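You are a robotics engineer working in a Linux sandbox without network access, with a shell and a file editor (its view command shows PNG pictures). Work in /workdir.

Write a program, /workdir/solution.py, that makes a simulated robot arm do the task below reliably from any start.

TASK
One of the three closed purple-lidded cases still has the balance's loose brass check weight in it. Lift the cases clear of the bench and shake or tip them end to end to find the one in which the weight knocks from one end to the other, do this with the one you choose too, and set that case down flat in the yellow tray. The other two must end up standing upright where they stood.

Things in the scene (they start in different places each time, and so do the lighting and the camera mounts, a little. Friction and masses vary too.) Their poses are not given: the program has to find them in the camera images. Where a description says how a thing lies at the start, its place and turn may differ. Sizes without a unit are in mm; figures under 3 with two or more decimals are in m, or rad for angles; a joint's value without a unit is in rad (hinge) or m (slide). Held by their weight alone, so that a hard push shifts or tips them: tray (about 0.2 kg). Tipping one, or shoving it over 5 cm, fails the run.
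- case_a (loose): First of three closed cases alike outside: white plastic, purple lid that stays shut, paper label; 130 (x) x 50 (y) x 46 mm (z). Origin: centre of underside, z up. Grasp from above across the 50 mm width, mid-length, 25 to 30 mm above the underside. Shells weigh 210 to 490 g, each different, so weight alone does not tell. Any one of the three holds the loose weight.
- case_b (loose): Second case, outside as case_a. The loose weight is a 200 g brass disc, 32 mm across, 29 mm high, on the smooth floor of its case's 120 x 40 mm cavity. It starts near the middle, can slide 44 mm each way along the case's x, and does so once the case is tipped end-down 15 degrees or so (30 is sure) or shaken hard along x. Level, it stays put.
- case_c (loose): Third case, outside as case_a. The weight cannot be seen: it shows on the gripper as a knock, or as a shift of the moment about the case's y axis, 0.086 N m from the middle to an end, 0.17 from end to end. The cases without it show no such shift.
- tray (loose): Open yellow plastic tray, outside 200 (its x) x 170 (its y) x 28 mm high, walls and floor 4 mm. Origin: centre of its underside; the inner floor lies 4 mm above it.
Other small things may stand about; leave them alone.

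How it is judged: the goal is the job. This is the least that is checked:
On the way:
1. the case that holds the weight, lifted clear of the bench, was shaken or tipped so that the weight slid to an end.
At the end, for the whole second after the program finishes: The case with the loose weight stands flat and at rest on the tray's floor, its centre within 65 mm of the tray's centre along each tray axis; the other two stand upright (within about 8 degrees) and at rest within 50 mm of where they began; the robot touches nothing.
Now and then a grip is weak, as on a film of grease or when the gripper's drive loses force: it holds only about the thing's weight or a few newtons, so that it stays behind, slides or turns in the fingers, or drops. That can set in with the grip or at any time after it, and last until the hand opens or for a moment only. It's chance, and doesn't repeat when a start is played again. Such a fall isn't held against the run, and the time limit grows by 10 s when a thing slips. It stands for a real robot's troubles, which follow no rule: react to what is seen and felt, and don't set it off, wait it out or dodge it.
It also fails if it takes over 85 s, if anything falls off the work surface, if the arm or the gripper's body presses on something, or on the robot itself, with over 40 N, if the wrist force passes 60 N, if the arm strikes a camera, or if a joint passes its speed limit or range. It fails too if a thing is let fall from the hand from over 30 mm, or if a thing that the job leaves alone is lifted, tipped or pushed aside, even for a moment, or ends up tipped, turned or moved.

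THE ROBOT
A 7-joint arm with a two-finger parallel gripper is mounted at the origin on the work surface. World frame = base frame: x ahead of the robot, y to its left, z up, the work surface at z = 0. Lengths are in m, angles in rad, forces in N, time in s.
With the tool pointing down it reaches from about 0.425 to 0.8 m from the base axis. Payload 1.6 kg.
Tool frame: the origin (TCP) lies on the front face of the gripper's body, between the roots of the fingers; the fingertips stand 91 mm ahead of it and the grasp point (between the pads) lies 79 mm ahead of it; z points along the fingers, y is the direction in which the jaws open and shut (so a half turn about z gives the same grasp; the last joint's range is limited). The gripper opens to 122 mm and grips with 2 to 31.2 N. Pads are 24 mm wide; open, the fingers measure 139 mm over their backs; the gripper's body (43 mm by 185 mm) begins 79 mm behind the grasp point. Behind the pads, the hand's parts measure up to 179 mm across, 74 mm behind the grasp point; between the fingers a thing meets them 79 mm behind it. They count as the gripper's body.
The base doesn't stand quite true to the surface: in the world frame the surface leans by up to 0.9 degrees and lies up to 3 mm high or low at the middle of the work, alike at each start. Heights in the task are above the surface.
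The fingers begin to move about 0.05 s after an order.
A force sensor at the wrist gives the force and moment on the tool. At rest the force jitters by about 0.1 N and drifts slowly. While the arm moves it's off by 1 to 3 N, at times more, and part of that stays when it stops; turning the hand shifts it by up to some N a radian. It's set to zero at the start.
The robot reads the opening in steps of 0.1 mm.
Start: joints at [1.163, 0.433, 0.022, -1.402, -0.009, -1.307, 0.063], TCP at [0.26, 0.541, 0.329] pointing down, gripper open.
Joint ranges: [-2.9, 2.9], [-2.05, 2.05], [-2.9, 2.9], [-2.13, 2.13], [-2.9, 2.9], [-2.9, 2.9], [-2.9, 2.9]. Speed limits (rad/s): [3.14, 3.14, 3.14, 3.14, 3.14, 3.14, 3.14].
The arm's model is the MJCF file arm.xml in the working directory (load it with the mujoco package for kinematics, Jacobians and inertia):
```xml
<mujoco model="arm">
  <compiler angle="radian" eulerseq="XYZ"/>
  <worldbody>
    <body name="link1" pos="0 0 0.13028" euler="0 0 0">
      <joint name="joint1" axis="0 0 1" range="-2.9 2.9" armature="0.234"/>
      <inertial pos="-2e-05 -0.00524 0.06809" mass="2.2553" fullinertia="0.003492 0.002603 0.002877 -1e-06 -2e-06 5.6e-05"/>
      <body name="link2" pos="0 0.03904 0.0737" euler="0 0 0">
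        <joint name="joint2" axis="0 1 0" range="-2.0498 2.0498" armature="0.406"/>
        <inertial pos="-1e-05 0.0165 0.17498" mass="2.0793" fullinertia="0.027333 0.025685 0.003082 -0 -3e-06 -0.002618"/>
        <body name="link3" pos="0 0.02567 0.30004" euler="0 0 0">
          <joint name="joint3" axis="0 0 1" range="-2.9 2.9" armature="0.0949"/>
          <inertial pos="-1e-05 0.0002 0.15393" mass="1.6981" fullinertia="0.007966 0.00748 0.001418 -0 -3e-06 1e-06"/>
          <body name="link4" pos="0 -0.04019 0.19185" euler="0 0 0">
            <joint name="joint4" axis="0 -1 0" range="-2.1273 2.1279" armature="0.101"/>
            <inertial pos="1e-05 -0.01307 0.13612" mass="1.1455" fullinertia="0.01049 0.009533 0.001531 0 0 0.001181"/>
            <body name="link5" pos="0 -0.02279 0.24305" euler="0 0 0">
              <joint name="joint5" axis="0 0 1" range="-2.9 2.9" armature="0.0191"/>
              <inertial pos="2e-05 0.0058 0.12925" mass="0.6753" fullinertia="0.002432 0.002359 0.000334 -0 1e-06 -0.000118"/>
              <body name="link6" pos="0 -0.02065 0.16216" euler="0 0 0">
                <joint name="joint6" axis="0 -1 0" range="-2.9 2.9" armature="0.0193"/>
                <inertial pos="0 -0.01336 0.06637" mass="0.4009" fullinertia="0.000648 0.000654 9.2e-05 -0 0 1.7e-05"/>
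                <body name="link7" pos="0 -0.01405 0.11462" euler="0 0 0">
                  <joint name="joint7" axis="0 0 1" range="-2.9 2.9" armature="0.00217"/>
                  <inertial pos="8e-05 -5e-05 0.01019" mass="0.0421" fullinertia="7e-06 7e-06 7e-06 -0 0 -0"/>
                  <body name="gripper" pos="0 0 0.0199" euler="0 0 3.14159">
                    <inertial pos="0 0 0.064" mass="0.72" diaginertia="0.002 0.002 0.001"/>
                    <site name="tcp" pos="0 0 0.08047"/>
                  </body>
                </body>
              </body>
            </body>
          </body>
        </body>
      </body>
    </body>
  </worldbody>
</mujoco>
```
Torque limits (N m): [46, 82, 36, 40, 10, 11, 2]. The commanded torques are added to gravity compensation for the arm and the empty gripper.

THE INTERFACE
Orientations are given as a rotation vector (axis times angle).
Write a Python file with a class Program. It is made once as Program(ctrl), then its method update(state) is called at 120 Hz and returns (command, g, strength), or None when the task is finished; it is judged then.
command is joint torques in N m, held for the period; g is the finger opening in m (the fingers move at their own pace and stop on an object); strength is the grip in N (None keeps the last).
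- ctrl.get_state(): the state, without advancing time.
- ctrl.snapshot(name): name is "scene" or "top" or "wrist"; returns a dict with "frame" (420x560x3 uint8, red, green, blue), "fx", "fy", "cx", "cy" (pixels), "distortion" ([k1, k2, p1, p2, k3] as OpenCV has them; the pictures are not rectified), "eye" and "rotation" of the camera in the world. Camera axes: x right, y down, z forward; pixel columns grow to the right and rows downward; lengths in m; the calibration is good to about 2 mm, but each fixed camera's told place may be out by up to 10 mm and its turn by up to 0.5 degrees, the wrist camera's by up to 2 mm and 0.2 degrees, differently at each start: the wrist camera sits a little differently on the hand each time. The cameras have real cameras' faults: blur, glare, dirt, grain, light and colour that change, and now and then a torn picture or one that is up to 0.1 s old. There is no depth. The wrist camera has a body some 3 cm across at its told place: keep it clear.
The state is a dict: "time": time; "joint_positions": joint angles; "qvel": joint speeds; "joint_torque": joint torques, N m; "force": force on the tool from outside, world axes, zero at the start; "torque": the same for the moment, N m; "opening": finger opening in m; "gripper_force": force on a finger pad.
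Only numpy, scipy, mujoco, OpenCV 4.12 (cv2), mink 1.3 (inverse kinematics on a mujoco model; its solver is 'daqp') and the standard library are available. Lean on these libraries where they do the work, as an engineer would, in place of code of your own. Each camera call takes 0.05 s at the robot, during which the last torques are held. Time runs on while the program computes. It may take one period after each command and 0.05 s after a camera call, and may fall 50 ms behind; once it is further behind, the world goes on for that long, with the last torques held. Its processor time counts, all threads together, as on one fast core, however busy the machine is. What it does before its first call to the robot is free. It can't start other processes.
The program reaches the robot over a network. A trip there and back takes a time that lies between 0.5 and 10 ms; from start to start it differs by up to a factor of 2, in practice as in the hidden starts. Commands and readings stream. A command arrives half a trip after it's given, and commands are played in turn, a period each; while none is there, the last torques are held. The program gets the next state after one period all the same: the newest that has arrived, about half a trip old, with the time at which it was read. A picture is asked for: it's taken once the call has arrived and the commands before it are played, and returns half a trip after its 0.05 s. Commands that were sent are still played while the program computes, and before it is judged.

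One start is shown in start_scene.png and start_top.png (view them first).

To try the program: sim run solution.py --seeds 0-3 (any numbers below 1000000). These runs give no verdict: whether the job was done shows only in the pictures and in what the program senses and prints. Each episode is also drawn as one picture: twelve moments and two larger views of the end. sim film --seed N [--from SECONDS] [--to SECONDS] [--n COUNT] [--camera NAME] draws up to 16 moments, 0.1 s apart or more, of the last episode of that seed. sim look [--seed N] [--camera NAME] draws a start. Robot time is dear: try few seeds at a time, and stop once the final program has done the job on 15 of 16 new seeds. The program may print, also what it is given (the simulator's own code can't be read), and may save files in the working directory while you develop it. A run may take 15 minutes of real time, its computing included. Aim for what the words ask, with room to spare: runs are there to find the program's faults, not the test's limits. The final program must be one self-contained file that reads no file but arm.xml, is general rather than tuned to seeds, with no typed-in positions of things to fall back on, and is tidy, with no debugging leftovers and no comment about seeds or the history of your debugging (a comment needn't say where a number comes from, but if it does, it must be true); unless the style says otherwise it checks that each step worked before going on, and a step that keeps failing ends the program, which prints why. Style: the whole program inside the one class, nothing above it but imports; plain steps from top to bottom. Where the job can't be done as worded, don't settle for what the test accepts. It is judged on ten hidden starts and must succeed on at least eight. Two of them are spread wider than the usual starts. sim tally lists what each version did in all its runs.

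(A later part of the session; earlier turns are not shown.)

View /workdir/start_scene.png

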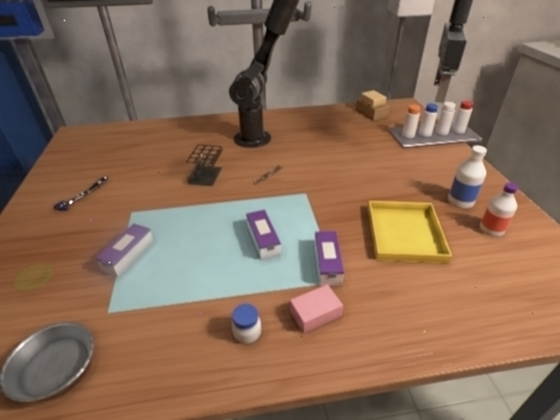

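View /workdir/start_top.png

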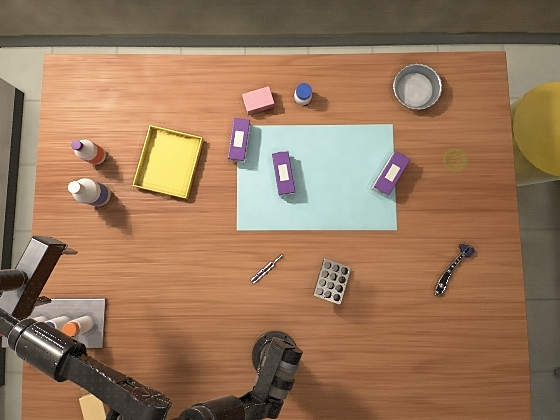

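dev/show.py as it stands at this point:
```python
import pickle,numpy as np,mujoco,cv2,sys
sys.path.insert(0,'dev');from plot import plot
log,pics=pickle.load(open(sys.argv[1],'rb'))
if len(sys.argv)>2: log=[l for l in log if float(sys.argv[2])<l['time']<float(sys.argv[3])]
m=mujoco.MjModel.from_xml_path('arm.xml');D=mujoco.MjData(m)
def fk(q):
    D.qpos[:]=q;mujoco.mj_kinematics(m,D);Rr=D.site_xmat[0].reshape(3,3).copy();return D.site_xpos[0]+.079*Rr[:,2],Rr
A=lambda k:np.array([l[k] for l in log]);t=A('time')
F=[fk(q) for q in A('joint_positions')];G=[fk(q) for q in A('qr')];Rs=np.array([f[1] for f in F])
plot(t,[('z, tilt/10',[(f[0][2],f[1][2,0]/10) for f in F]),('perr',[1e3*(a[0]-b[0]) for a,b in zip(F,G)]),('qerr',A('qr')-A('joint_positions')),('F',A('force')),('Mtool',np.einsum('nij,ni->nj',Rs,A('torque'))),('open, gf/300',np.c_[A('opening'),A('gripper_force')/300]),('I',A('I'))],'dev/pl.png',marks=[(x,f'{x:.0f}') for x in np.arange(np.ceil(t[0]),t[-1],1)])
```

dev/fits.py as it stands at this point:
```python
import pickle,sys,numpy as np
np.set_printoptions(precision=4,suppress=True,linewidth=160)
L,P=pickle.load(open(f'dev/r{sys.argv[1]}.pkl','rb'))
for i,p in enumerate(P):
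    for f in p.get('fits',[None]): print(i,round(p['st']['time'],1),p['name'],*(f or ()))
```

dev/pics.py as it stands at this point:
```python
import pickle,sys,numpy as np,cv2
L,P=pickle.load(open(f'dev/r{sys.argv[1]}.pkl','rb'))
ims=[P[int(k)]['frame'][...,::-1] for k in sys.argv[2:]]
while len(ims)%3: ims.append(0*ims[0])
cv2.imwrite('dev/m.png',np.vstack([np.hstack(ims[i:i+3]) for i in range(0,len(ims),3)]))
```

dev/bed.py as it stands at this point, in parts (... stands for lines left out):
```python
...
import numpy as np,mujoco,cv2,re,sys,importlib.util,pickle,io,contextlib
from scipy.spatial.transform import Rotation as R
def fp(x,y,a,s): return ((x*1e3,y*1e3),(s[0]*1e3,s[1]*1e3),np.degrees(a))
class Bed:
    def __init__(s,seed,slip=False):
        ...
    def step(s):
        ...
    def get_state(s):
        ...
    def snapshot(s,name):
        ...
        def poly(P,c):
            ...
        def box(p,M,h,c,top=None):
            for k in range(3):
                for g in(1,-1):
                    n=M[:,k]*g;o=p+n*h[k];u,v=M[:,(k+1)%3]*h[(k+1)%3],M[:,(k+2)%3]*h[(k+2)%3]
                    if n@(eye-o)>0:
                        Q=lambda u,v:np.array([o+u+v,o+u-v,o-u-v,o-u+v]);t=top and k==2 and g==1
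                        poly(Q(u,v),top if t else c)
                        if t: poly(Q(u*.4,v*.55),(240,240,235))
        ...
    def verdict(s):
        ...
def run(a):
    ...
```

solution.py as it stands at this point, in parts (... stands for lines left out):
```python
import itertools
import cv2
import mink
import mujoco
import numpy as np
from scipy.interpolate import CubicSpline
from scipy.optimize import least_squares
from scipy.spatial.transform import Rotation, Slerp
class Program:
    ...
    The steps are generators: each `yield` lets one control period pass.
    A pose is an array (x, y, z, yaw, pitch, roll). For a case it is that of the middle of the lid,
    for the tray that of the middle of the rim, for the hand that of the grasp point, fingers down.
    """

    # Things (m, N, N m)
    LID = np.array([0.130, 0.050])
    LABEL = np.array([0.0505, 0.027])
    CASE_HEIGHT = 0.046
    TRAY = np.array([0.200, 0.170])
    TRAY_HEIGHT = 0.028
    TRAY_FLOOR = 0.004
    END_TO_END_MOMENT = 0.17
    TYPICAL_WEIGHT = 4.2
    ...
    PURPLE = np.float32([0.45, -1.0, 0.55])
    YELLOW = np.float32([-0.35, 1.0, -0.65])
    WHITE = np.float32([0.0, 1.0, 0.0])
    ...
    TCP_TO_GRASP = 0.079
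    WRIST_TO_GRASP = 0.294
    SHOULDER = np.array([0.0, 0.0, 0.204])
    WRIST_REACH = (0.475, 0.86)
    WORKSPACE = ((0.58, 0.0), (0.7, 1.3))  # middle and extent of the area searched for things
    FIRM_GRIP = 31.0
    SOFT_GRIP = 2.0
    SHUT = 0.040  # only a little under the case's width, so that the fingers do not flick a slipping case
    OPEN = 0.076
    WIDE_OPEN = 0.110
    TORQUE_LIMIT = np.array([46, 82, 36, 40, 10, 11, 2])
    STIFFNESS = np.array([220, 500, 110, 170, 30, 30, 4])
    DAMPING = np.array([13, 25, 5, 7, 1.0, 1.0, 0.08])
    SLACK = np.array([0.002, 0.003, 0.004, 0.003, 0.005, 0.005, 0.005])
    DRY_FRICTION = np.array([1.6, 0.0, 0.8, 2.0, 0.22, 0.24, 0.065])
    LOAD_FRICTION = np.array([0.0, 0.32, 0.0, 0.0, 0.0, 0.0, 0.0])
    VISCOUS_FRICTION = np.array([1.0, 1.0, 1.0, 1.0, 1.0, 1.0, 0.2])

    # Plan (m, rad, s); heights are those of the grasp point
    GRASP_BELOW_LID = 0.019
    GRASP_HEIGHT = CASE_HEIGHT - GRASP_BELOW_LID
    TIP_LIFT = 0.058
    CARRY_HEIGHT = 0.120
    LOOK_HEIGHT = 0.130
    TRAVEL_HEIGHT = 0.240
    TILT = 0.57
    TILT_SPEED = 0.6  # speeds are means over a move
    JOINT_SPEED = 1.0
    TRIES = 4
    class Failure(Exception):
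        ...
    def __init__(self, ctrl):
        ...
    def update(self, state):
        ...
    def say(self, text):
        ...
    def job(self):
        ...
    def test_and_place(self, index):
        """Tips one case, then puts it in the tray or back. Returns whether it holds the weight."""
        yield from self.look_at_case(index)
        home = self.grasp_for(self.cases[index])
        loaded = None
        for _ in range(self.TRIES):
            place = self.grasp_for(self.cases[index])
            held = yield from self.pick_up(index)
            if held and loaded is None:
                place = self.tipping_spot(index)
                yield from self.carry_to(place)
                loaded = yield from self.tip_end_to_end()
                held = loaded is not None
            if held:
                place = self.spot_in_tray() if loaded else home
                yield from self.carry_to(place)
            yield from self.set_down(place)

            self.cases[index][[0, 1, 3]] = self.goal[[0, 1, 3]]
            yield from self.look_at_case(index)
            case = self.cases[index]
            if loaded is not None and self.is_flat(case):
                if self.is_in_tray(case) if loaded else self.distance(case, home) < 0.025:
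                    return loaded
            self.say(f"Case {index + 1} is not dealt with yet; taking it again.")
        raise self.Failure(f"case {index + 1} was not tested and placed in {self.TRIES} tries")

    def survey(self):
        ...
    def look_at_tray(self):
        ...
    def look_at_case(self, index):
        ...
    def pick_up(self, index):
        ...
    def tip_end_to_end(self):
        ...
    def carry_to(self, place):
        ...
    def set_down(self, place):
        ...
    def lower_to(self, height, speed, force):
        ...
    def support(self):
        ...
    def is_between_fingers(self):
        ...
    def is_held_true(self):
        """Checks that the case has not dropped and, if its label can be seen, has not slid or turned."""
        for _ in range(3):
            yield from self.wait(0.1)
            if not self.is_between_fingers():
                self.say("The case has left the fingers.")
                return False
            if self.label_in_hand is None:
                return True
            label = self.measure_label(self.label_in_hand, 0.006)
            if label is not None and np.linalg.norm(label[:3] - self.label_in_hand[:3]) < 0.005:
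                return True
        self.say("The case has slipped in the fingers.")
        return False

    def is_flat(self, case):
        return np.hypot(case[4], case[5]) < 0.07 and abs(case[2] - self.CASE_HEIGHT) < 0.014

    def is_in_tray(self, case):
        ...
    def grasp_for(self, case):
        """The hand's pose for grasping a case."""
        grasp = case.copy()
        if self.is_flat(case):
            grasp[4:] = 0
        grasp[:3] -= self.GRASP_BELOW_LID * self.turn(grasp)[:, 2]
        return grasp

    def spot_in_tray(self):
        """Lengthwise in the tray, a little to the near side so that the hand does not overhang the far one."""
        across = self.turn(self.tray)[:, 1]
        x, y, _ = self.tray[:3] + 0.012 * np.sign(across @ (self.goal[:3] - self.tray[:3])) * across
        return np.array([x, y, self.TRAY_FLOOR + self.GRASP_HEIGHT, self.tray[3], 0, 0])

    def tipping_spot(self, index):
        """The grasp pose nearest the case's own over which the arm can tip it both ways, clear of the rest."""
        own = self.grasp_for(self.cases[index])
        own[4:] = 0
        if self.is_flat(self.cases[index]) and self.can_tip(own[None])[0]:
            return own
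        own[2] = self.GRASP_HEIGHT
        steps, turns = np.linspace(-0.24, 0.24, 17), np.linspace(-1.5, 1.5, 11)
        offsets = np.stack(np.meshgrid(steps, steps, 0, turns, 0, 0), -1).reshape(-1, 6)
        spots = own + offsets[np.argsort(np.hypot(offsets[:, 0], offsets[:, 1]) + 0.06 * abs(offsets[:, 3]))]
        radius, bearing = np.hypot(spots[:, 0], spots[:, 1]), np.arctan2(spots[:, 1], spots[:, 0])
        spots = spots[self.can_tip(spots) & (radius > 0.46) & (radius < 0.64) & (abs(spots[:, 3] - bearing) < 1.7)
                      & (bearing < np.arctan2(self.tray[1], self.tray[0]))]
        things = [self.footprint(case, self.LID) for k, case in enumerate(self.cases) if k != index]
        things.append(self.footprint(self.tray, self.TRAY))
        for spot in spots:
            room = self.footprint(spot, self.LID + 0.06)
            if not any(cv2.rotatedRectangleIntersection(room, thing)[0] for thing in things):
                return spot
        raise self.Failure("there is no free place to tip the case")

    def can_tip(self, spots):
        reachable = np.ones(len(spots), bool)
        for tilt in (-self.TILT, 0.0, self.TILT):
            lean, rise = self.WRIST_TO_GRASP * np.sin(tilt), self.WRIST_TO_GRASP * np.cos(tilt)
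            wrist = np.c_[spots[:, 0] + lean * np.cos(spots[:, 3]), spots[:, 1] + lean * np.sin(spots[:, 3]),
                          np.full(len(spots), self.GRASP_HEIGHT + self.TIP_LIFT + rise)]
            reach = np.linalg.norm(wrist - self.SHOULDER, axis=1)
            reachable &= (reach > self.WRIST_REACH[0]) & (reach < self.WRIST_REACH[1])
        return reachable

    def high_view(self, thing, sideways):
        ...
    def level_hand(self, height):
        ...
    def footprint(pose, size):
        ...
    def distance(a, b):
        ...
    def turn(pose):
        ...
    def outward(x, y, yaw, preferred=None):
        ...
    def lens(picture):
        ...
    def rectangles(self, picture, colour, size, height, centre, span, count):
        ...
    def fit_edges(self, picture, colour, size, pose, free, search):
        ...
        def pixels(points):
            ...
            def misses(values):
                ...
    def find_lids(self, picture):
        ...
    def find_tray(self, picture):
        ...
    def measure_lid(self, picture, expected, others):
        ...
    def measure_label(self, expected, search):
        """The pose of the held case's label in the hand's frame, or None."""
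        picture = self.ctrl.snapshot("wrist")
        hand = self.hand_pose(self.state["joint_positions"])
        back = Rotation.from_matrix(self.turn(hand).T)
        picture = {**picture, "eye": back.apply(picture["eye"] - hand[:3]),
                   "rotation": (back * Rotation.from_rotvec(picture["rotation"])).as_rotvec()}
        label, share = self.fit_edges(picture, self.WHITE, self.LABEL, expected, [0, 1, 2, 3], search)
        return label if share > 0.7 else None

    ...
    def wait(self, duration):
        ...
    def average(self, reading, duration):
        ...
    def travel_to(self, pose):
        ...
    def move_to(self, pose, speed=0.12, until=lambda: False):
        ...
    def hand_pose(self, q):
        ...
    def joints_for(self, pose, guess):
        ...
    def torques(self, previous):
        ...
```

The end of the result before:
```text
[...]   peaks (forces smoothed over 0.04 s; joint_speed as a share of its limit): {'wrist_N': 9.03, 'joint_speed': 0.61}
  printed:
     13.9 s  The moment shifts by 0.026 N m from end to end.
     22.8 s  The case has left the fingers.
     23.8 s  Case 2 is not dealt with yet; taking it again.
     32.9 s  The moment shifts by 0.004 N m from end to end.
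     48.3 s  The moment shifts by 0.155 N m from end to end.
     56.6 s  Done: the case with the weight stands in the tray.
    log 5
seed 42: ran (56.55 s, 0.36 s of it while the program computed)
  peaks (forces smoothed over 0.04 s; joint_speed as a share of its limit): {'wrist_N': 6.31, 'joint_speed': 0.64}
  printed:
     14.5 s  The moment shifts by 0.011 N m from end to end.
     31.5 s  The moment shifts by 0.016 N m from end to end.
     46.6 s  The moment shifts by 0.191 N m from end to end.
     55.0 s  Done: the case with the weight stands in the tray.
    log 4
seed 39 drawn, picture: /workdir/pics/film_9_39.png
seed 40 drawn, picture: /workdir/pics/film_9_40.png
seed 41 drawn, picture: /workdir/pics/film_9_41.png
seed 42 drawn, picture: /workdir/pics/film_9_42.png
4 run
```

```bash
cd /workdir; python dev/show.py dev/r5.pkl 16 42; python dev/fits.py 5 | grep -v "0.2  0.17"; cat > dev/ends.py <<'E'
import sys,cv2,numpy as np
ims=[cv2.resize(np.hstack([(a:=cv2.imread(f))[:225,:300].repeat(2,0).repeat(2,1),a[675:]]),None,fx=.9,fy=.9,interpolation=3) for f in sys.argv[1:]]
cv2.imwrite('dev/m.png',np.vstack(ims))
E
python dev/ends.py pics/film_9_{39,40,41,42}.png; sim film --seed 41 --from 20.5 --to 23.5 --n 12
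```

View /workdir/dev/pl.png

View /workdir/dev/m.png

```text
0 0.1 top [0.13 0.05] [ 0.6007 -0.3008  0.046  -1.6383  0.      0.    ] 1.0 0.009
0 0.1 top [0.0505 0.027 ] [ 0.6016 -0.3017  0.046  -1.6383  0.      0.    ] 1.0 0.008
0 0.1 top [0.13 0.05] [0.5862 0.0442 0.046  0.5865 0.     0.    ] 1.0 0.011
0 0.1 top [0.0505 0.027 ] [0.5869 0.044  0.046  0.5865 0.     0.    ] 1.0 0.008
0 0.1 top [0.13 0.05] [ 0.6612 -0.1683  0.046  -0.1029  0.      0.    ] 0.98 0.009
0 0.1 top [0.0505 0.027 ] [ 0.6622 -0.169   0.046  -0.1029  0.      0.    ] 1.0 0.008
2 3.8 wrist [0.13 0.05] [0.5949 0.0385 0.0496 0.5822 0.     0.    ] 1.0 0.01
3 5.7 wrist [0.0505 0.027 ] [-0.0029  0.0009  0.017  -0.0036  0.      0.    ] 0.94 0.016
4 6.7 wrist [0.0505 0.027 ] [-0.0032  0.0008  0.0167 -0.0032  0.      0.    ] 0.88 0.016
5 9.8 wrist [0.0505 0.027 ] [-0.003   0.0007  0.017  -0.0031  0.      0.    ] 0.79 0.016
6 13.9 wrist [0.0505 0.027 ] [-0.0031  0.0007  0.017  -0.0033  0.      0.    ] 0.83 0.016
7 17.5 wrist [0.13 0.05] [0.5935 0.0367 0.0495 0.5891 0.     0.    ] 1.0 0.01
8 18.7 wrist [0.13 0.05] [ 0.6715 -0.1751  0.0477 -0.0952  0.      0.    ] 1.0 0.009
9 20.6 wrist [0.0505 0.027 ] [-0.0021  0.001   0.018  -0.0054  0.      0.    ] 0.92 0.016
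10 21.6 wrist [0.0505 0.027 ] [-0.0016  0.001   0.0186 -0.0033  0.      0.    ] 0.75 0.012
11 23.8 wrist [0.13 0.05] [ 0.6554 -0.1759  0.0479  0.039   0.      0.    ] 1.0 0.012
12 25.8 wrist [0.0505 0.027 ] [-0.0005  0.001   0.0183 -0.007   0.      0.    ] 0.92 0.016
13 26.8 wrist [0.0505 0.027 ] [-0.0004  0.0011  0.0183 -0.004   0.      0.    ] 0.96 0.016
14 29.8 wrist [0.0505 0.027 ] [-0.0004  0.0011  0.0183 -0.0041  0.      0.    ] 0.96 0.016
15 32.9 wrist [0.0505 0.027 ] [-0.0004  0.0011  0.0183 -0.0052  0.      0.    ] 0.96 0.015
16 37.6 wrist [0.13 0.05] [ 0.6715 -0.1775  0.0475 -0.0942  0.      0.    ] 1.0 0.01
17 39.2 wrist [0.13 0.05] [ 0.6109 -0.31    0.0484 -1.6367  0.      0.    ] 1.0 0.011
18 41.2 wrist [0.0505 0.027 ] [-0.0033  0.001   0.0159 -0.0089  0.      0.    ] 1.0 0.016
19 42.2 wrist [0.0505 0.027 ] [-0.003   0.0009  0.0164 -0.0145  0.      0.    ] 0.94 0.02
20 45.2 wrist [0.0505 0.027 ] [-0.0029  0.0009  0.0165 -0.0138  0.      0.    ] 0.88 0.028
21 48.3 wrist [0.0505 0.027 ] [-0.003   0.0008  0.0163 -0.0108  0.      0.    ] 0.85 0.019
22 56.5 wrist [0.13 0.05] [0.4148 0.3908 0.0547 0.274  0.     0.    ] 1.0 0.013
picture: /workdir/pics/part_0_41.png
```

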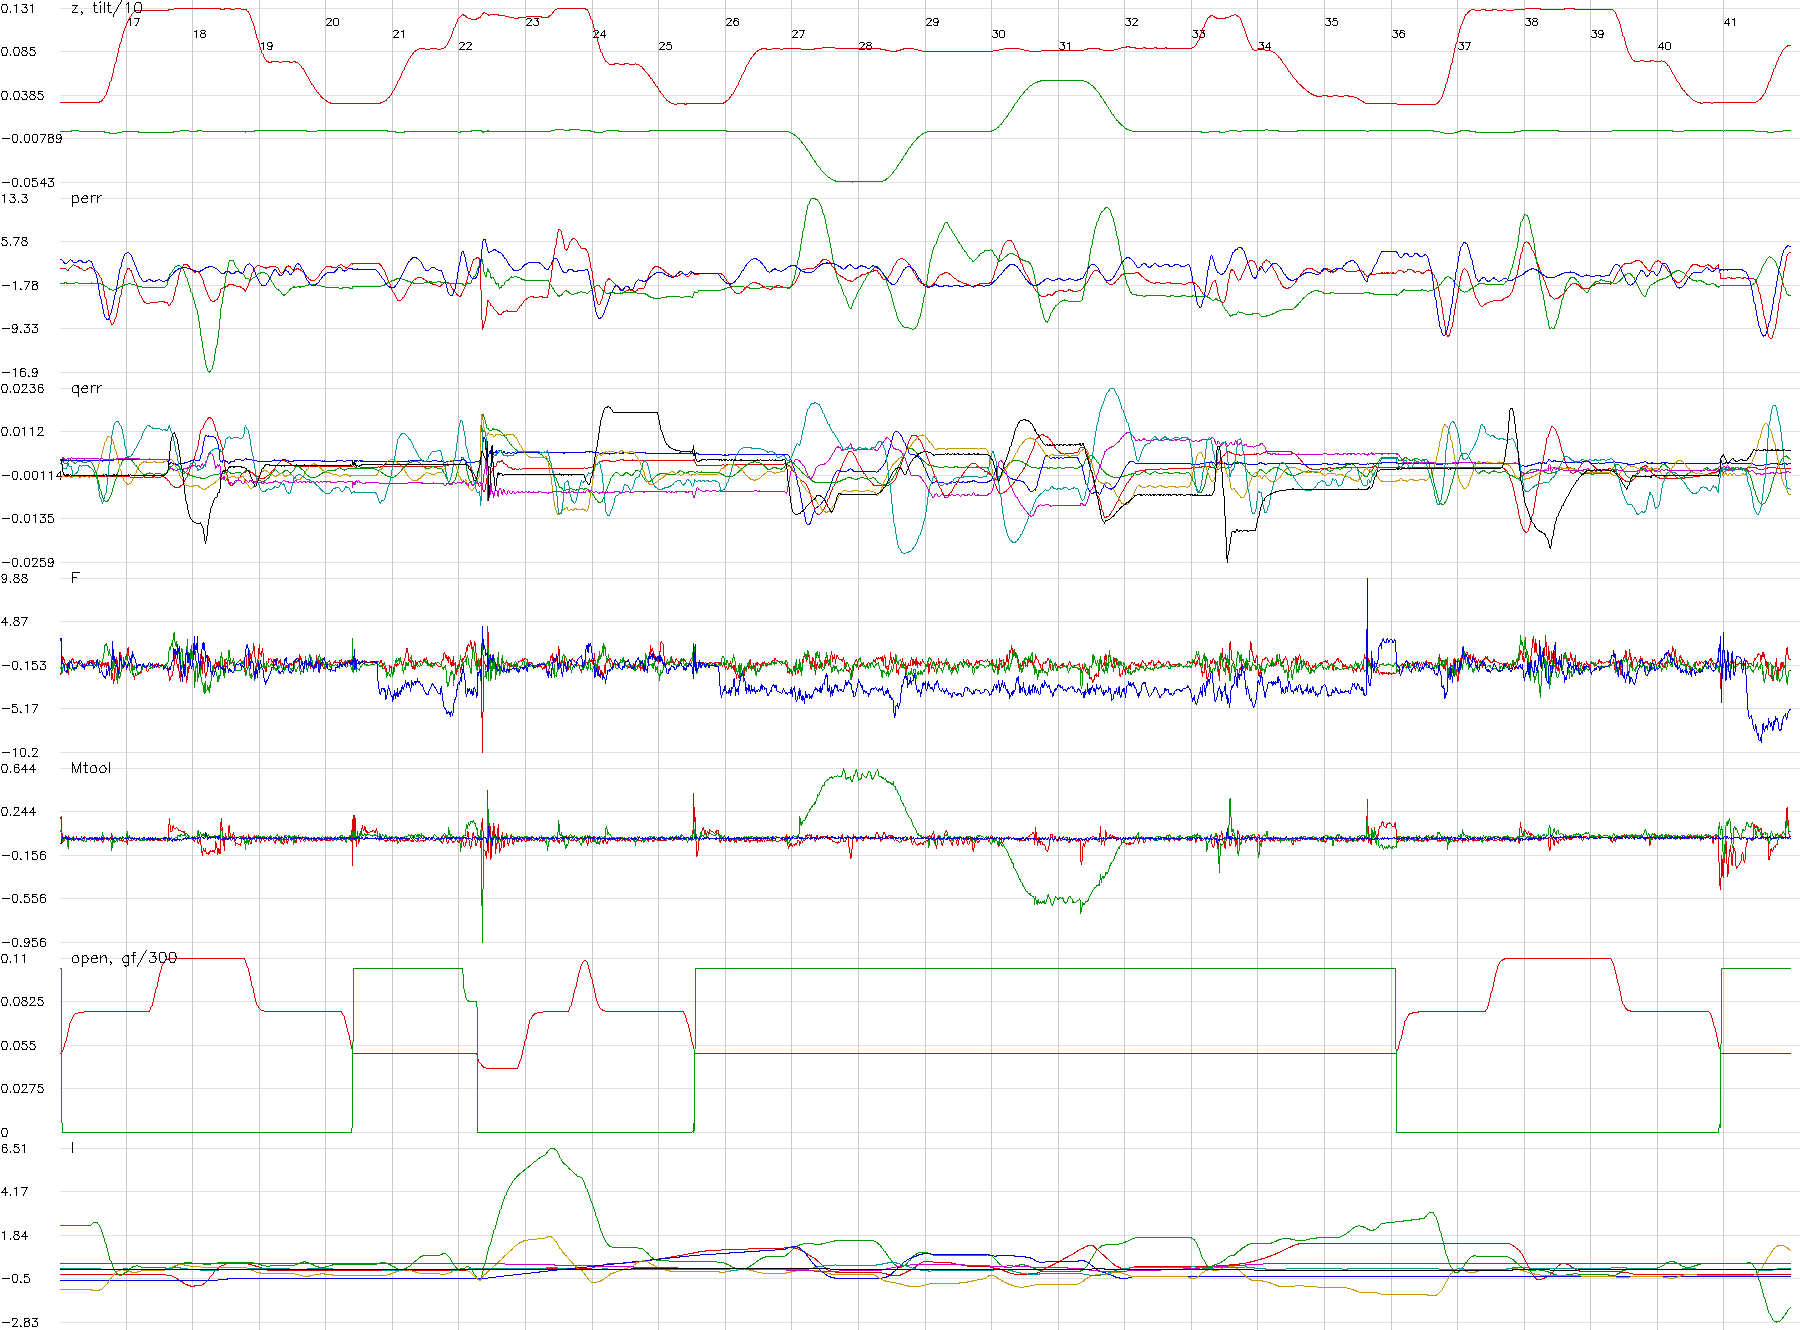

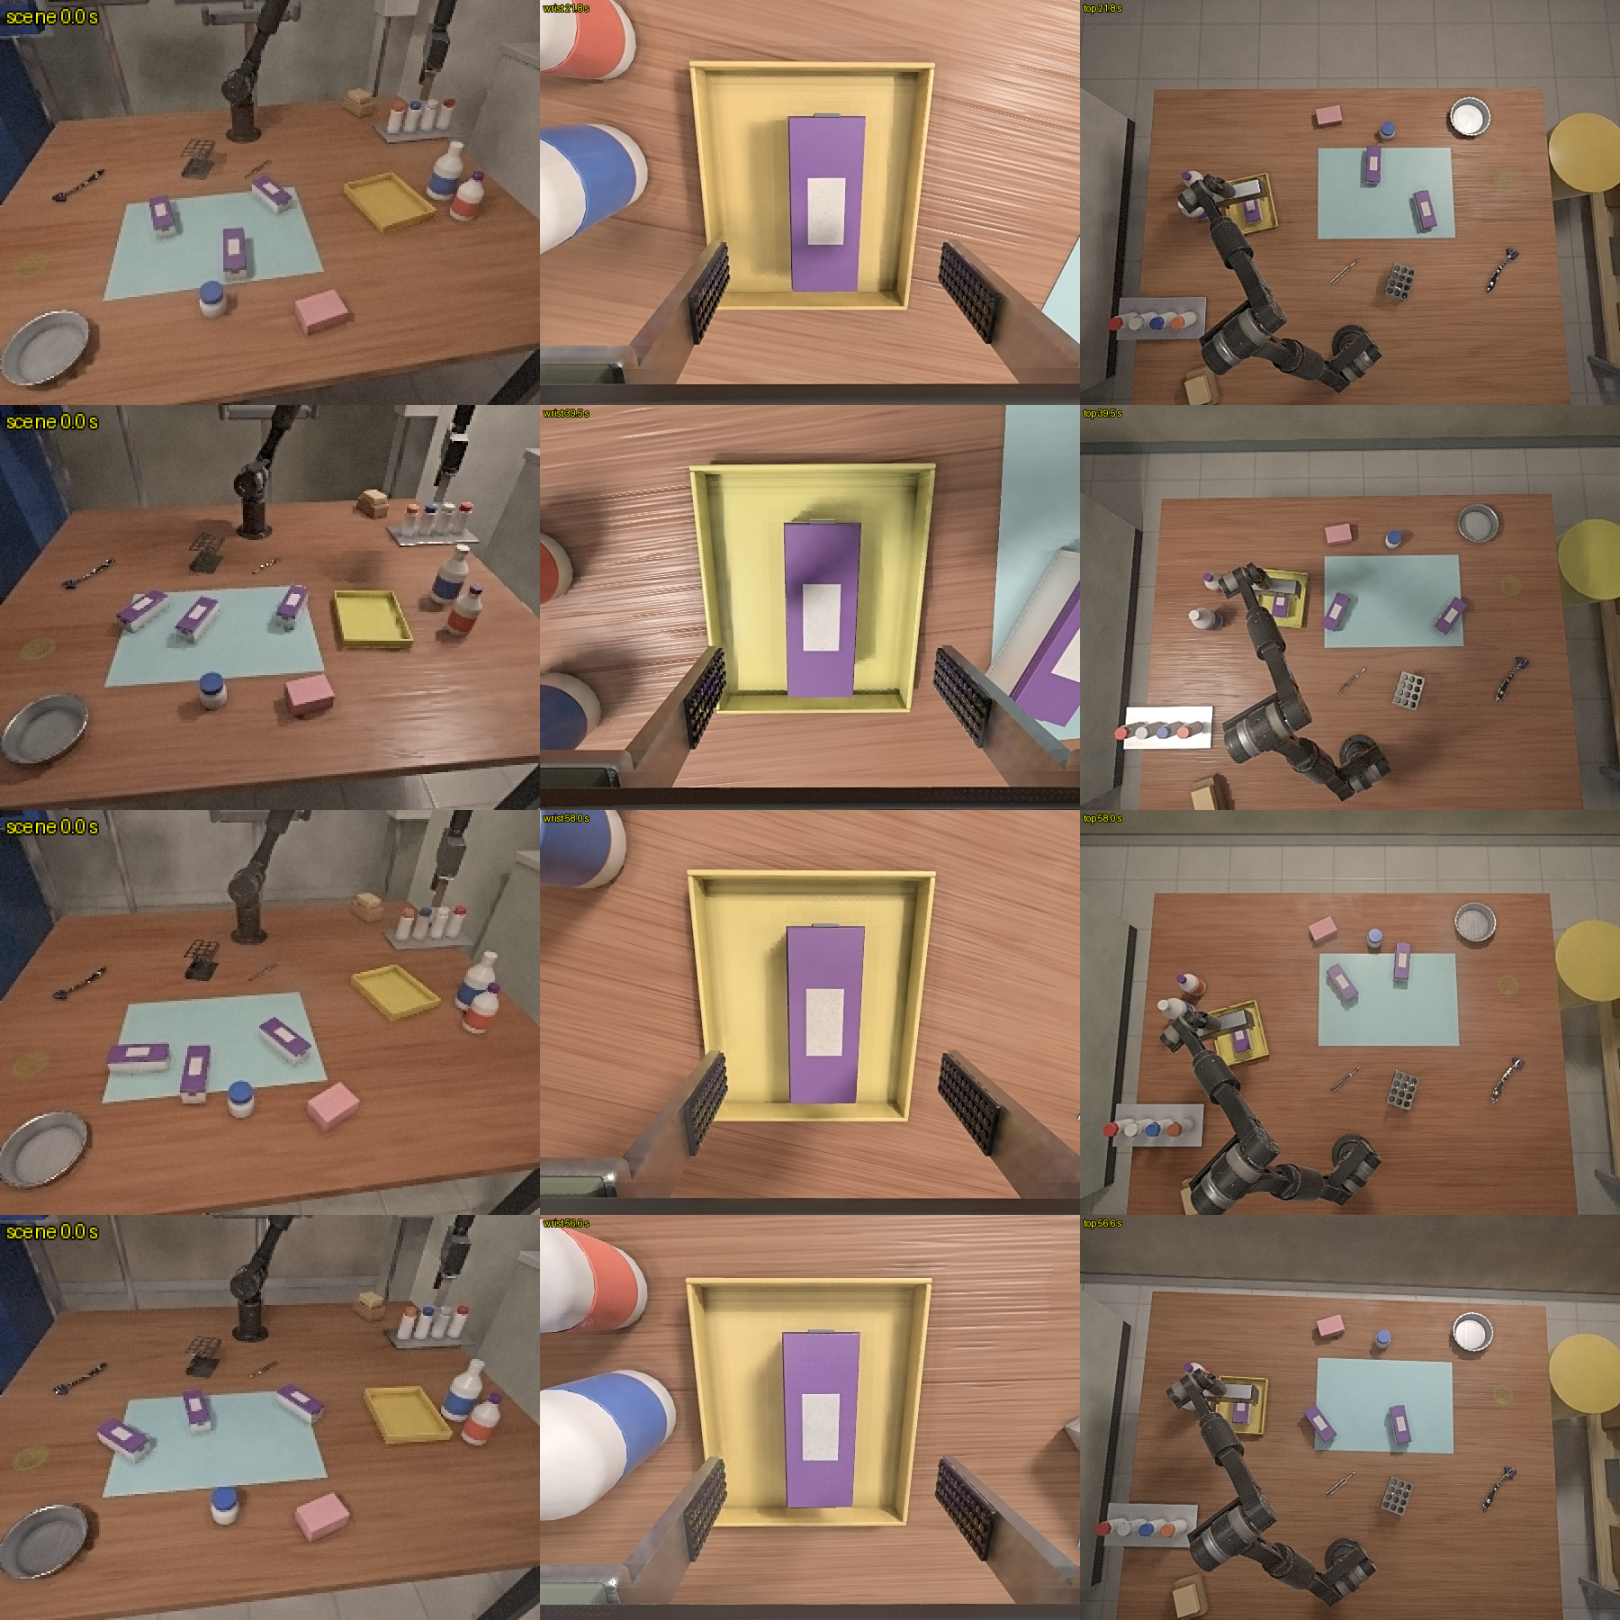

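```bash
cd /workdir; export OMP_NUM_THREADS=1 OPENBLAS_NUM_THREADS=1; cat > dev/h.py <<'E'
import sys,numpy as np,pickle;sys.path.insert(0,'.');from solution import Program as P
from scipy.spatial.transform import Rotation
np.set_printoptions(precision=4,suppress=True,linewidth=170)
class C:
    def get_state(s): return dict(time=0,joint_positions=np.zeros(7))
s=P(C())
for k in (2,3,4,5):
  for p in pickle.load(open(f'dev/r{k}.pkl','rb'))[1]:
    if p['name']=='wrist' and p['fits'][0][0][0]<.06:
        hand=s.hand_pose(p['st']['joint_positions']);back=Rotation.from_matrix(s.turn(hand).T)
        pic={**p,'eye':back.apply(p['eye']-hand[:3]),'rotation':(back*Rotation.from_rotvec(p['rotation'])).as_rotvec()};e=p['fits'][0][1]
        print(k,p['fits'][0][2],[round(float(s.fit_edges(pic,P.WHITE,np.array(z),e,[0,1,2,3],.006)[1]),2) for z in([.0505,.026],[.0505,.0265],[.0505,.0275],[.0505,.028])],*s.fit_edges(pic,P.WHITE,P.LABEL,e,[0,1,2,3,4],.006))
E
python dev/h.py; python dev/pics.py 5 5 10 11
```

View /workdir/dev/m.png

```text
2 1.0 [1.0, 1.0, 0.75, 0.75] [-0.0062 -0.0003  0.0127 -0.0086  0.0594  0.    ] 1.0
2 0.83 [1.0, 1.0, 0.75, 0.75] [-0.0062 -0.0003  0.0126 -0.0042  0.0595  0.    ] 1.0
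2 0.75 [1.0, 0.96, 0.75, 0.75] [-0.0046 -0.0003  0.0115 -0.0039  0.0872  0.    ] 1.0
2 0.75 [1.0, 1.0, 0.75, 0.75] [-0.0048 -0.0003  0.0114 -0.0036  0.0833  0.    ] 1.0
3 0.96 [1.0, 1.0, 0.77, 0.75] [-0.0047  0.0021  0.014  -0.0047  0.0548  0.    ] 1.0
3 0.98 [1.0, 1.0, 0.75, 0.75] [-0.0047  0.0022  0.0138 -0.0044  0.054   0.    ] 1.0
3 0.92 [1.0, 1.0, 0.75, 0.69] [-0.0053  0.0019  0.0131 -0.0019  0.0606  0.    ] 1.0
3 0.96 [1.0, 1.0, 0.75, 0.69] [-0.0053  0.0019  0.0131 -0.003   0.0611  0.    ] 1.0
3 0.96 [1.0, 1.0, 0.75, 0.75] [-0.0042  0.0021  0.0149 -0.0065  0.0599  0.    ] 1.0
3 0.88 [1.0, 1.0, 0.75, 0.75] [-0.0042  0.0022  0.0149 -0.0054  0.0602  0.    ] 1.0
3 0.92 [1.0, 1.0, 0.75, 0.75] [-0.0047  0.0019  0.0143 -0.0058  0.0599  0.    ] 1.0
3 0.88 [1.0, 1.0, 0.75, 0.75] [-0.0048  0.0019  0.0142 -0.0028  0.0599  0.    ] 1.0
4 0.83 [1.0, 1.0, 0.75, 0.75] [-0.0043  0.0013  0.0139  0.0014  0.0653  0.    ] 1.0
4 0.83 [1.0, 1.0, 0.75, 0.75] [-0.0044  0.0013  0.0137  0.0009  0.0678  0.    ] 1.0
4 0.94 [1.0, 1.0, 0.75, 0.75] [-0.0044  0.0013  0.0138  0.0047  0.0615  0.    ] 1.0
4 0.98 [1.0, 1.0, 0.75, 0.75] [-0.0044  0.0014  0.0138  0.0044  0.0617  0.    ] 1.0
4 0.94 [1.0, 1.0, 0.75, 0.75] [-0.0064  0.0013  0.0138 -0.0037  0.0592  0.    ] 1.0
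4 0.98 [1.0, 1.0, 0.75, 0.75] [-0.0063  0.0014  0.0139 -0.0035  0.0591  0.    ] 1.0
4 0.94 [1.0, 1.0, 0.75, 0.75] [-0.0064  0.0014  0.0138 -0.0037  0.0574  0.    ] 1.0
4 0.9 [1.0, 1.0, 0.75, 0.75] [-0.0064  0.0014  0.0138 -0.0051  0.0574  0.    ] 1.0
4 0.94 [1.0, 1.0, 0.75, 0.75] [-0.0058  0.0011  0.0114 -0.0049  0.0649  0.    ] 1.0
4 0.75 [1.0, 1.0, 0.75, 0.75] [-0.0057  0.0011  0.0114 -0.0049  0.0621  0.    ] 1.0
4 0.81 [1.0, 1.0, 0.75, 0.75] [-0.0058  0.0011  0.0113 -0.0057  0.0667  0.    ] 1.0
4 0.88 [1.0, 1.0, 0.75, 0.75] [-0.0063  0.0011  0.0113 -0.0043  0.0647  0.    ] 1.0
5 0.94 [1.0, 1.0, 0.75, 0.75] [-0.0055  0.0006  0.0127 -0.0031  0.0659  0.    ] 1.0
5 0.88 [1.0, 1.0, 0.75, 0.75] [-0.0056  0.0005  0.0126 -0.0045  0.0652  0.    ] 1.0
5 0.79 [1.0, 1.0, 0.75, 0.75] [-0.0056  0.0005  0.0126 -0.0019  0.0671  0.    ] 1.0
5 0.83 [1.0, 1.0, 0.75, 0.75] [-0.0057  0.0005  0.0125 -0.0033  0.0659  0.    ] 1.0
5 0.92 [1.0, 1.0, 0.75, 0.75] [-0.0044  0.0008  0.014  -0.0033  0.0627  0.    ] 1.0
5 0.75 [1.0, 1.0, 0.75, 0.75] [-0.0042  0.0008  0.0142 -0.0043  0.0667  0.    ] 1.0
5 0.92 [1.0, 1.0, 0.75, 0.75] [-0.0025  0.0008  0.0146 -0.0025  0.0578  0.    ] 1.0
5 0.96 [1.0, 1.0, 0.75, 0.75] [-0.0024  0.0008  0.0147 -0.0033  0.0585  0.    ] 1.0
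5 0.96 [1.0, 1.0, 0.75, 0.75] [-0.0024  0.0008  0.0147 -0.0035  0.0589  0.    ] 1.0
5 0.96 [1.0, 1.0, 0.75, 0.75] [-0.0024  0.0008  0.0148 -0.0035  0.0585  0.    ] 1.0
5 1.0 [1.0, 1.0, 0.75, 0.75] [-0.0053  0.0006  0.0123 -0.0098  0.0624  0.    ] 1.0
5 0.94 [1.0, 1.0, 0.75, 0.75] [-0.0052  0.0007  0.0124 -0.0096  0.0634  0.    ] 1.0
5 0.88 [1.0, 1.0, 0.75, 0.75] [-0.0053  0.0006  0.0123 -0.0094  0.0655  0.    ] 1.0
5 0.85 [1.0, 1.0, 0.75, 0.75] [-0.0055  0.0006  0.0121 -0.0094  0.0643  0.    ] 1.0
```

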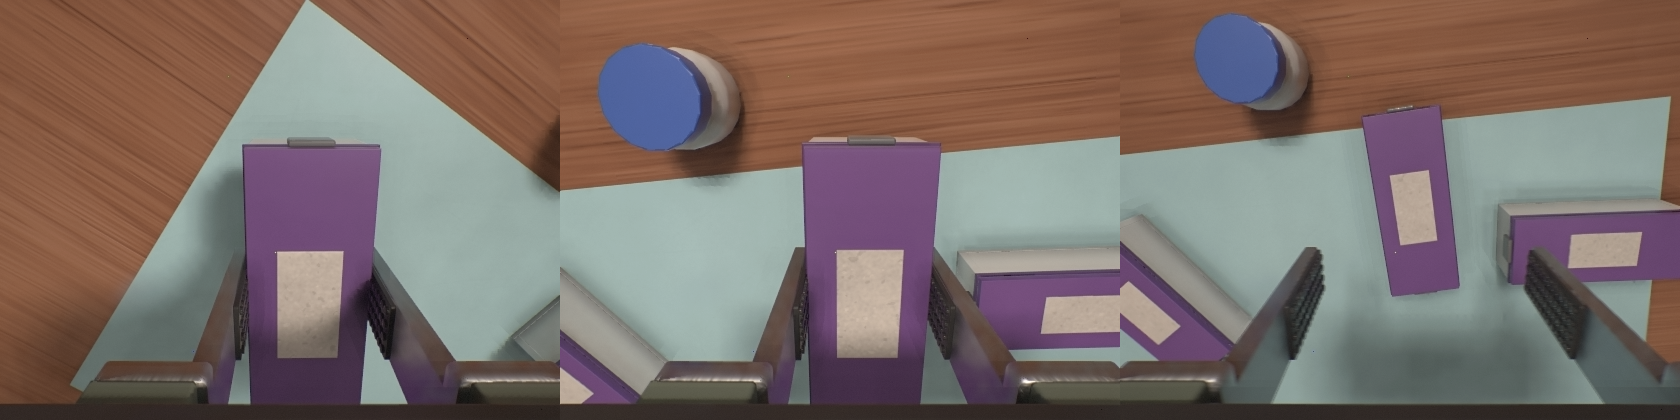

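```bash
cd /workdir; export OMP_NUM_THREADS=1 OPENBLAS_NUM_THREADS=1; python - <<'E'
s=open('solution.py').read()
def rep(a,b):
    global s
    assert a in s,a
    s=s.replace(a,b)
rep("[0.0505, 0.027]","[0.050, 0.026]")
rep("expected, [0, 1, 2, 3], search)","expected, [0, 1, 2, 3, 4], search)")
rep('''            if label is not None and np.linalg.norm(label[:3] - self.label_in_hand[:3]) < 0.005:
                return True
''','''            if label is not None:
                moved = label - self.label_in_hand
                if np.linalg.norm(moved[:3]) < 0.006 and abs(moved[4]) < 0.1:
                    return True
''')
rep("GRASP_BELOW_LID = 0.019","GRASP_BELOW_LID = 0.020")
rep('''        own[4:] = 0
        if self.is_flat(self.cases[index]) and self.can_tip(own[None])[0]:
            return own
        own[2] = self.GRASP_HEIGHT
''','''        own[2], own[4:] = height, 0
''')
rep("def tipping_spot(self, index):","def tipping_spot(self, index, height):")
rep("self.tipping_spot(index)","self.tipping_spot(index, home[2])")
rep("self.LID + 0.06","self.LID + 0.05")
rep("abs(spots[:, 3] - bearing) < 1.7","abs(spots[:, 3] - bearing) < 2.0")
rep("def spot_in_tray(self):","def spot_in_tray(self, height):")
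rep("self.spot_in_tray()","self.spot_in_tray(home[2])")
rep("self.TRAY_FLOOR + self.GRASP_HEIGHT, self.tray","height + self.TRAY_FLOOR, self.tray")
rep("np.full(len(spots), self.GRASP_HEIGHT + self.TIP_LIFT + rise)","spots[:, 2] + self.TIP_LIFT + rise")
rep("    GRASP_HEIGHT = CASE_HEIGHT - GRASP_BELOW_LID\n","")
rep("abs(case[2] - self.CASE_HEIGHT) < 0.014","case[2] < self.CASE_HEIGHT + 0.017")
open('solution.py','w').write(s)
s=open('dev/bed.py').read()
rep("u*.4,v*.55","u*.385,v*.52")
rep("        sl=s.slip\n","""        sl=s.slip
        if sl and 'rim' in sys.argv and 'hit' not in sl:
            sl['grip']=-1;sl.setdefault('r',s.r.uniform(.04,.2))
            if s.tg and np.linalg.norm(d.site('tcp').xpos[:2]-s.tray[:2])<sl['r'] and d.site('tcp').xpos[2]>.19: sl.update(grip=s.ngrip,t=d.time-s.tg-1e-6,k=s.r.uniform(.3,1.2))
""")
open('dev/bed.py','w').write(s)
E
python dev/bed.py 300-359 slip rim > dev/out.txt; grep -c " ok .*hit" dev/out.txt; grep -v " ok " dev/out.txt; grep -E " ok .*(F=[2-9][0-9]|t=[89][0-9])" dev/out.txt
```

```text
48
305 FAIL ['W[ 0.045 -0.119 -0.   ] up[0. 0. 1.]'] t=62 F=17 v=1.9 lag3 {'grip': 3.0, 't': 11.27, 'dur': 1000.0, 'k': 0.39, 'r': 0.17, 'hit': 1.0}
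 15.6 s  The moment shifts by 0.006 N m from end to end.
 32.8 s  The moment shifts by 0.024 N m from end to end.
 49.5 s  The moment shifts by 0.162 N m from end to end.
 53.4 s  Case 3 is not dealt with yet; taking it again.
 54.6 s  The fingers met something on the way down.
 56.1 s  Case 3 is not dealt with yet; taking it again.
 57.3 s  The fingers met something on the way down.
 58.9 s  Case 3 is not dealt with yet; taking it again.
 60.1 s  The fingers met something on the way down.
 61.6 s  Case 3 is not dealt with yet; taking it again.
 61.6 s  Stopped: case 3 was not tested and placed in 4 tries

311 FAIL ['W[ 0.06  -0.124 -0.   ] up[0. 0. 1.]'] t=60 F=15 v=2.0 lag3 {'grip': 3.0, 't': 11.02, 'dur': 0.44, 'k': 0.51, 'r': 0.18, 'hit': 1.0}
 14.5 s  The moment shifts by -0.002 N m from end to end.
 31.1 s  The moment shifts by 0.016 N m from end to end.
 47.7 s  The moment shifts by 0.174 N m from end to end.
 51.1 s  Case 3 is not dealt with yet; taking it again.
 52.3 s  The fingers met something on the way down.
 53.8 s  Case 3 is not dealt with yet; taking it again.
 55.0 s  The fingers met something on the way down.
 56.6 s  Case 3 is not dealt with yet; taking it again.
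 57.8 s  The fingers met something on the way down.
 59.4 s  Case 3 is not dealt with yet; taking it again.
 59.4 s  Stopped: case 3 was not tested and placed in 4 tries

315 FAIL ['W[ 0.056 -0.027  0.043] up[ 0.23 -0.97 -0.01]'] t=61 F=9 v=1.8 lag1 {'grip': 3.0, 't': 10.82, 'dur': 1000.0, 'k': 0.89, 'r': 0.12, 'hit': 1.0}
 14.1 s  The moment shifts by -0.001 N m from end to end.
 30.6 s  The moment shifts by -0.006 N m from end to end.
 46.3 s  The moment shifts by 0.148 N m from end to end.
 52.7 s  Case 3 is not where it should be; surveying again.
 60.9 s  Stopped: only 2 lids are to be seen

320 FAIL ['W[-0.001 -0.012  0.069] up[1. 0. 0.]'] t=46 F=8 v=1.9 lag3 {'grip': 2.0, 't': 10.44, 'dur': 1000.0, 'k': 0.91, 'r': 0.11, 'hit': 1.0}
 15.2 s  The moment shifts by 0.001 N m from end to end.
 31.2 s  The moment shifts by 0.159 N m from end to end.
 38.1 s  Case 2 is not where it should be; surveying again.
 45.9 s  Stopped: only 2 lids are to be seen

321 FAIL ['W[ 0.009 -0.038  0.029] up[-0.  1.  0.]'] t=64 F=9 v=1.9 lag1 {'grip': 3.0, 't': 9.85, 'dur': 0.34, 'k': 0.6, 'r': 0.12, 'hit': 1.0}
 14.5 s  The moment shifts by -0.005 N m from end to end.
 29.7 s  The moment shifts by -0.001 N m from end to end.
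 44.9 s  The moment shifts by 0.187 N m from end to end.
 50.2 s  Case 3 is not dealt with yet; taking it again.
 53.2 s  The fingers did not close across the case.
 55.9 s  Case 3 is not dealt with yet; taking it again.
 63.7 s  Done: the case with the weight stands in the tray.

322 FAIL ['W[ 0.051 -0.113  0.025] up[0. 1. 0.]'] t=45 F=6 v=1.9 lag2 {'grip': 2.0, 't': 10.67, 'dur': 0.15, 'k': 0.39, 'r': 0.16, 'hit': 1.0}
 14.2 s  The moment shifts by -0.003 N m from end to end.
 31.2 s  The moment shifts by 0.165 N m from end to end.
 36.5 s  Case 2 is not where it should be; surveying again.
 44.4 s  Stopped: only 2 lids are to be seen

323 FAIL ['W[ 0.035 -0.11  -0.   ] up[0. 0. 1.]'] t=54 F=9 v=1.9 lag3 {'grip': 2.0, 't': 12.0, 'dur': 0.46, 'k': 0.67, 'r': 0.19, 'hit': 1.0}
 15.6 s  The moment shifts by 0.014 N m from end to end.
 34.1 s  The moment shifts by 0.157 N m from end to end.
 37.7 s  Case 2 is not dealt with yet; taking it again.
 40.1 s  The fingers did not close across the case.
 43.3 s  Case 2 is not dealt with yet; taking it again.
 45.3 s  The fingers did not close across the case.
 48.5 s  Case 2 is not dealt with yet; taking it again.
 50.5 s  The fingers did not close across the case.
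 53.7 s  Case 2 is not dealt with yet; taking it again.
 53.7 s  Stopped: case 2 was not tested and placed in 4 tries

327 FAIL ['W[ 0.048 -0.044  0.042] up[ 0.21 -0.98 -0.01]'] t=35 F=7 v=1.7 lag1 {'grip': 1.0, 't': 8.8, 'dur': 1000.0, 'k': 0.92, 'r': 0.18, 'hit': 1.0}
 13.4 s  The moment shifts by 0.152 N m from end to end.
 17.3 s  Case 1 is not dealt with yet; taking it again.
 20.4 s  The fingers did not close across the case.
 26.4 s  Case 1 is not where it should be; surveying again.
 34.6 s  Stopped: only 2 lids are to be seen

341 FAIL ['W[ 0.046 -0.109  0.025] up[0. 1. 0.]'] t=61 F=8 v=2.0 lag3 {'grip': 3.0, 't': 11.52, 'dur': 0.42, 'k': 0.37, 'r': 0.14, 'hit': 1.0}
 14.4 s  The moment shifts by 0.018 N m from end to end.
 30.5 s  The moment shifts by 0.012 N m from end to end.
 46.0 s  The moment shifts by 0.145 N m from end to end.
 52.4 s  Case 3 is not where it should be; surveying again.
 60.6 s  Stopped: only 2 lids are to be seen

344 FAIL ['W[-0.017 -0.11  -0.   ] up[0. 0. 1.]'] t=44 F=10 v=2.2 lag3 {'grip': 2.0, 't': 11.47, 'dur': 0.46, 'k': 0.33, 'r': 0.18, 'hit': 1.0}
 14.2 s  The moment shifts by 0.009 N m from end to end.
 31.8 s  The moment shifts by 0.181 N m from end to end.
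 35.0 s  Case 2 is not dealt with yet; taking it again.
 43.9 s  Done: the case with the weight stands in the tray.

353 FAIL ['W[ 0.025 -0.035  0.029] up[ 0. -1.  0.]'] t=37 F=8 v=2.0 lag3 {'grip': 2.0, 't': 11.33, 'dur': 1000.0, 'k': 0.7, 'r': 0.11, 'hit': 1.0}
 14.3 s  The moment shifts by 0.015 N m from end to end.
 31.4 s  The moment shifts by 0.193 N m from end to end.
 36.7 s  Done: the case with the weight stands in the tray.

354 FAIL ['W[ 0.088 -0.116  0.025] up[-0. -1.  0.]'] t=64 F=7 v=1.9 lag1 {'grip': 3.0, 't': 11.09, 'dur': 1000.0, 'k': 0.54, 'r': 0.18, 'hit': 1.0}
 14.8 s  The moment shifts by -0.002 N m from end to end.
 31.7 s  The moment shifts by 0.018 N m from end to end.
 49.4 s  The moment shifts by 0.167 N m from end to end.
 55.8 s  Case 3 is not where it should be; surveying again.
 63.9 s  Stopped: only 2 lids are to be seen
```

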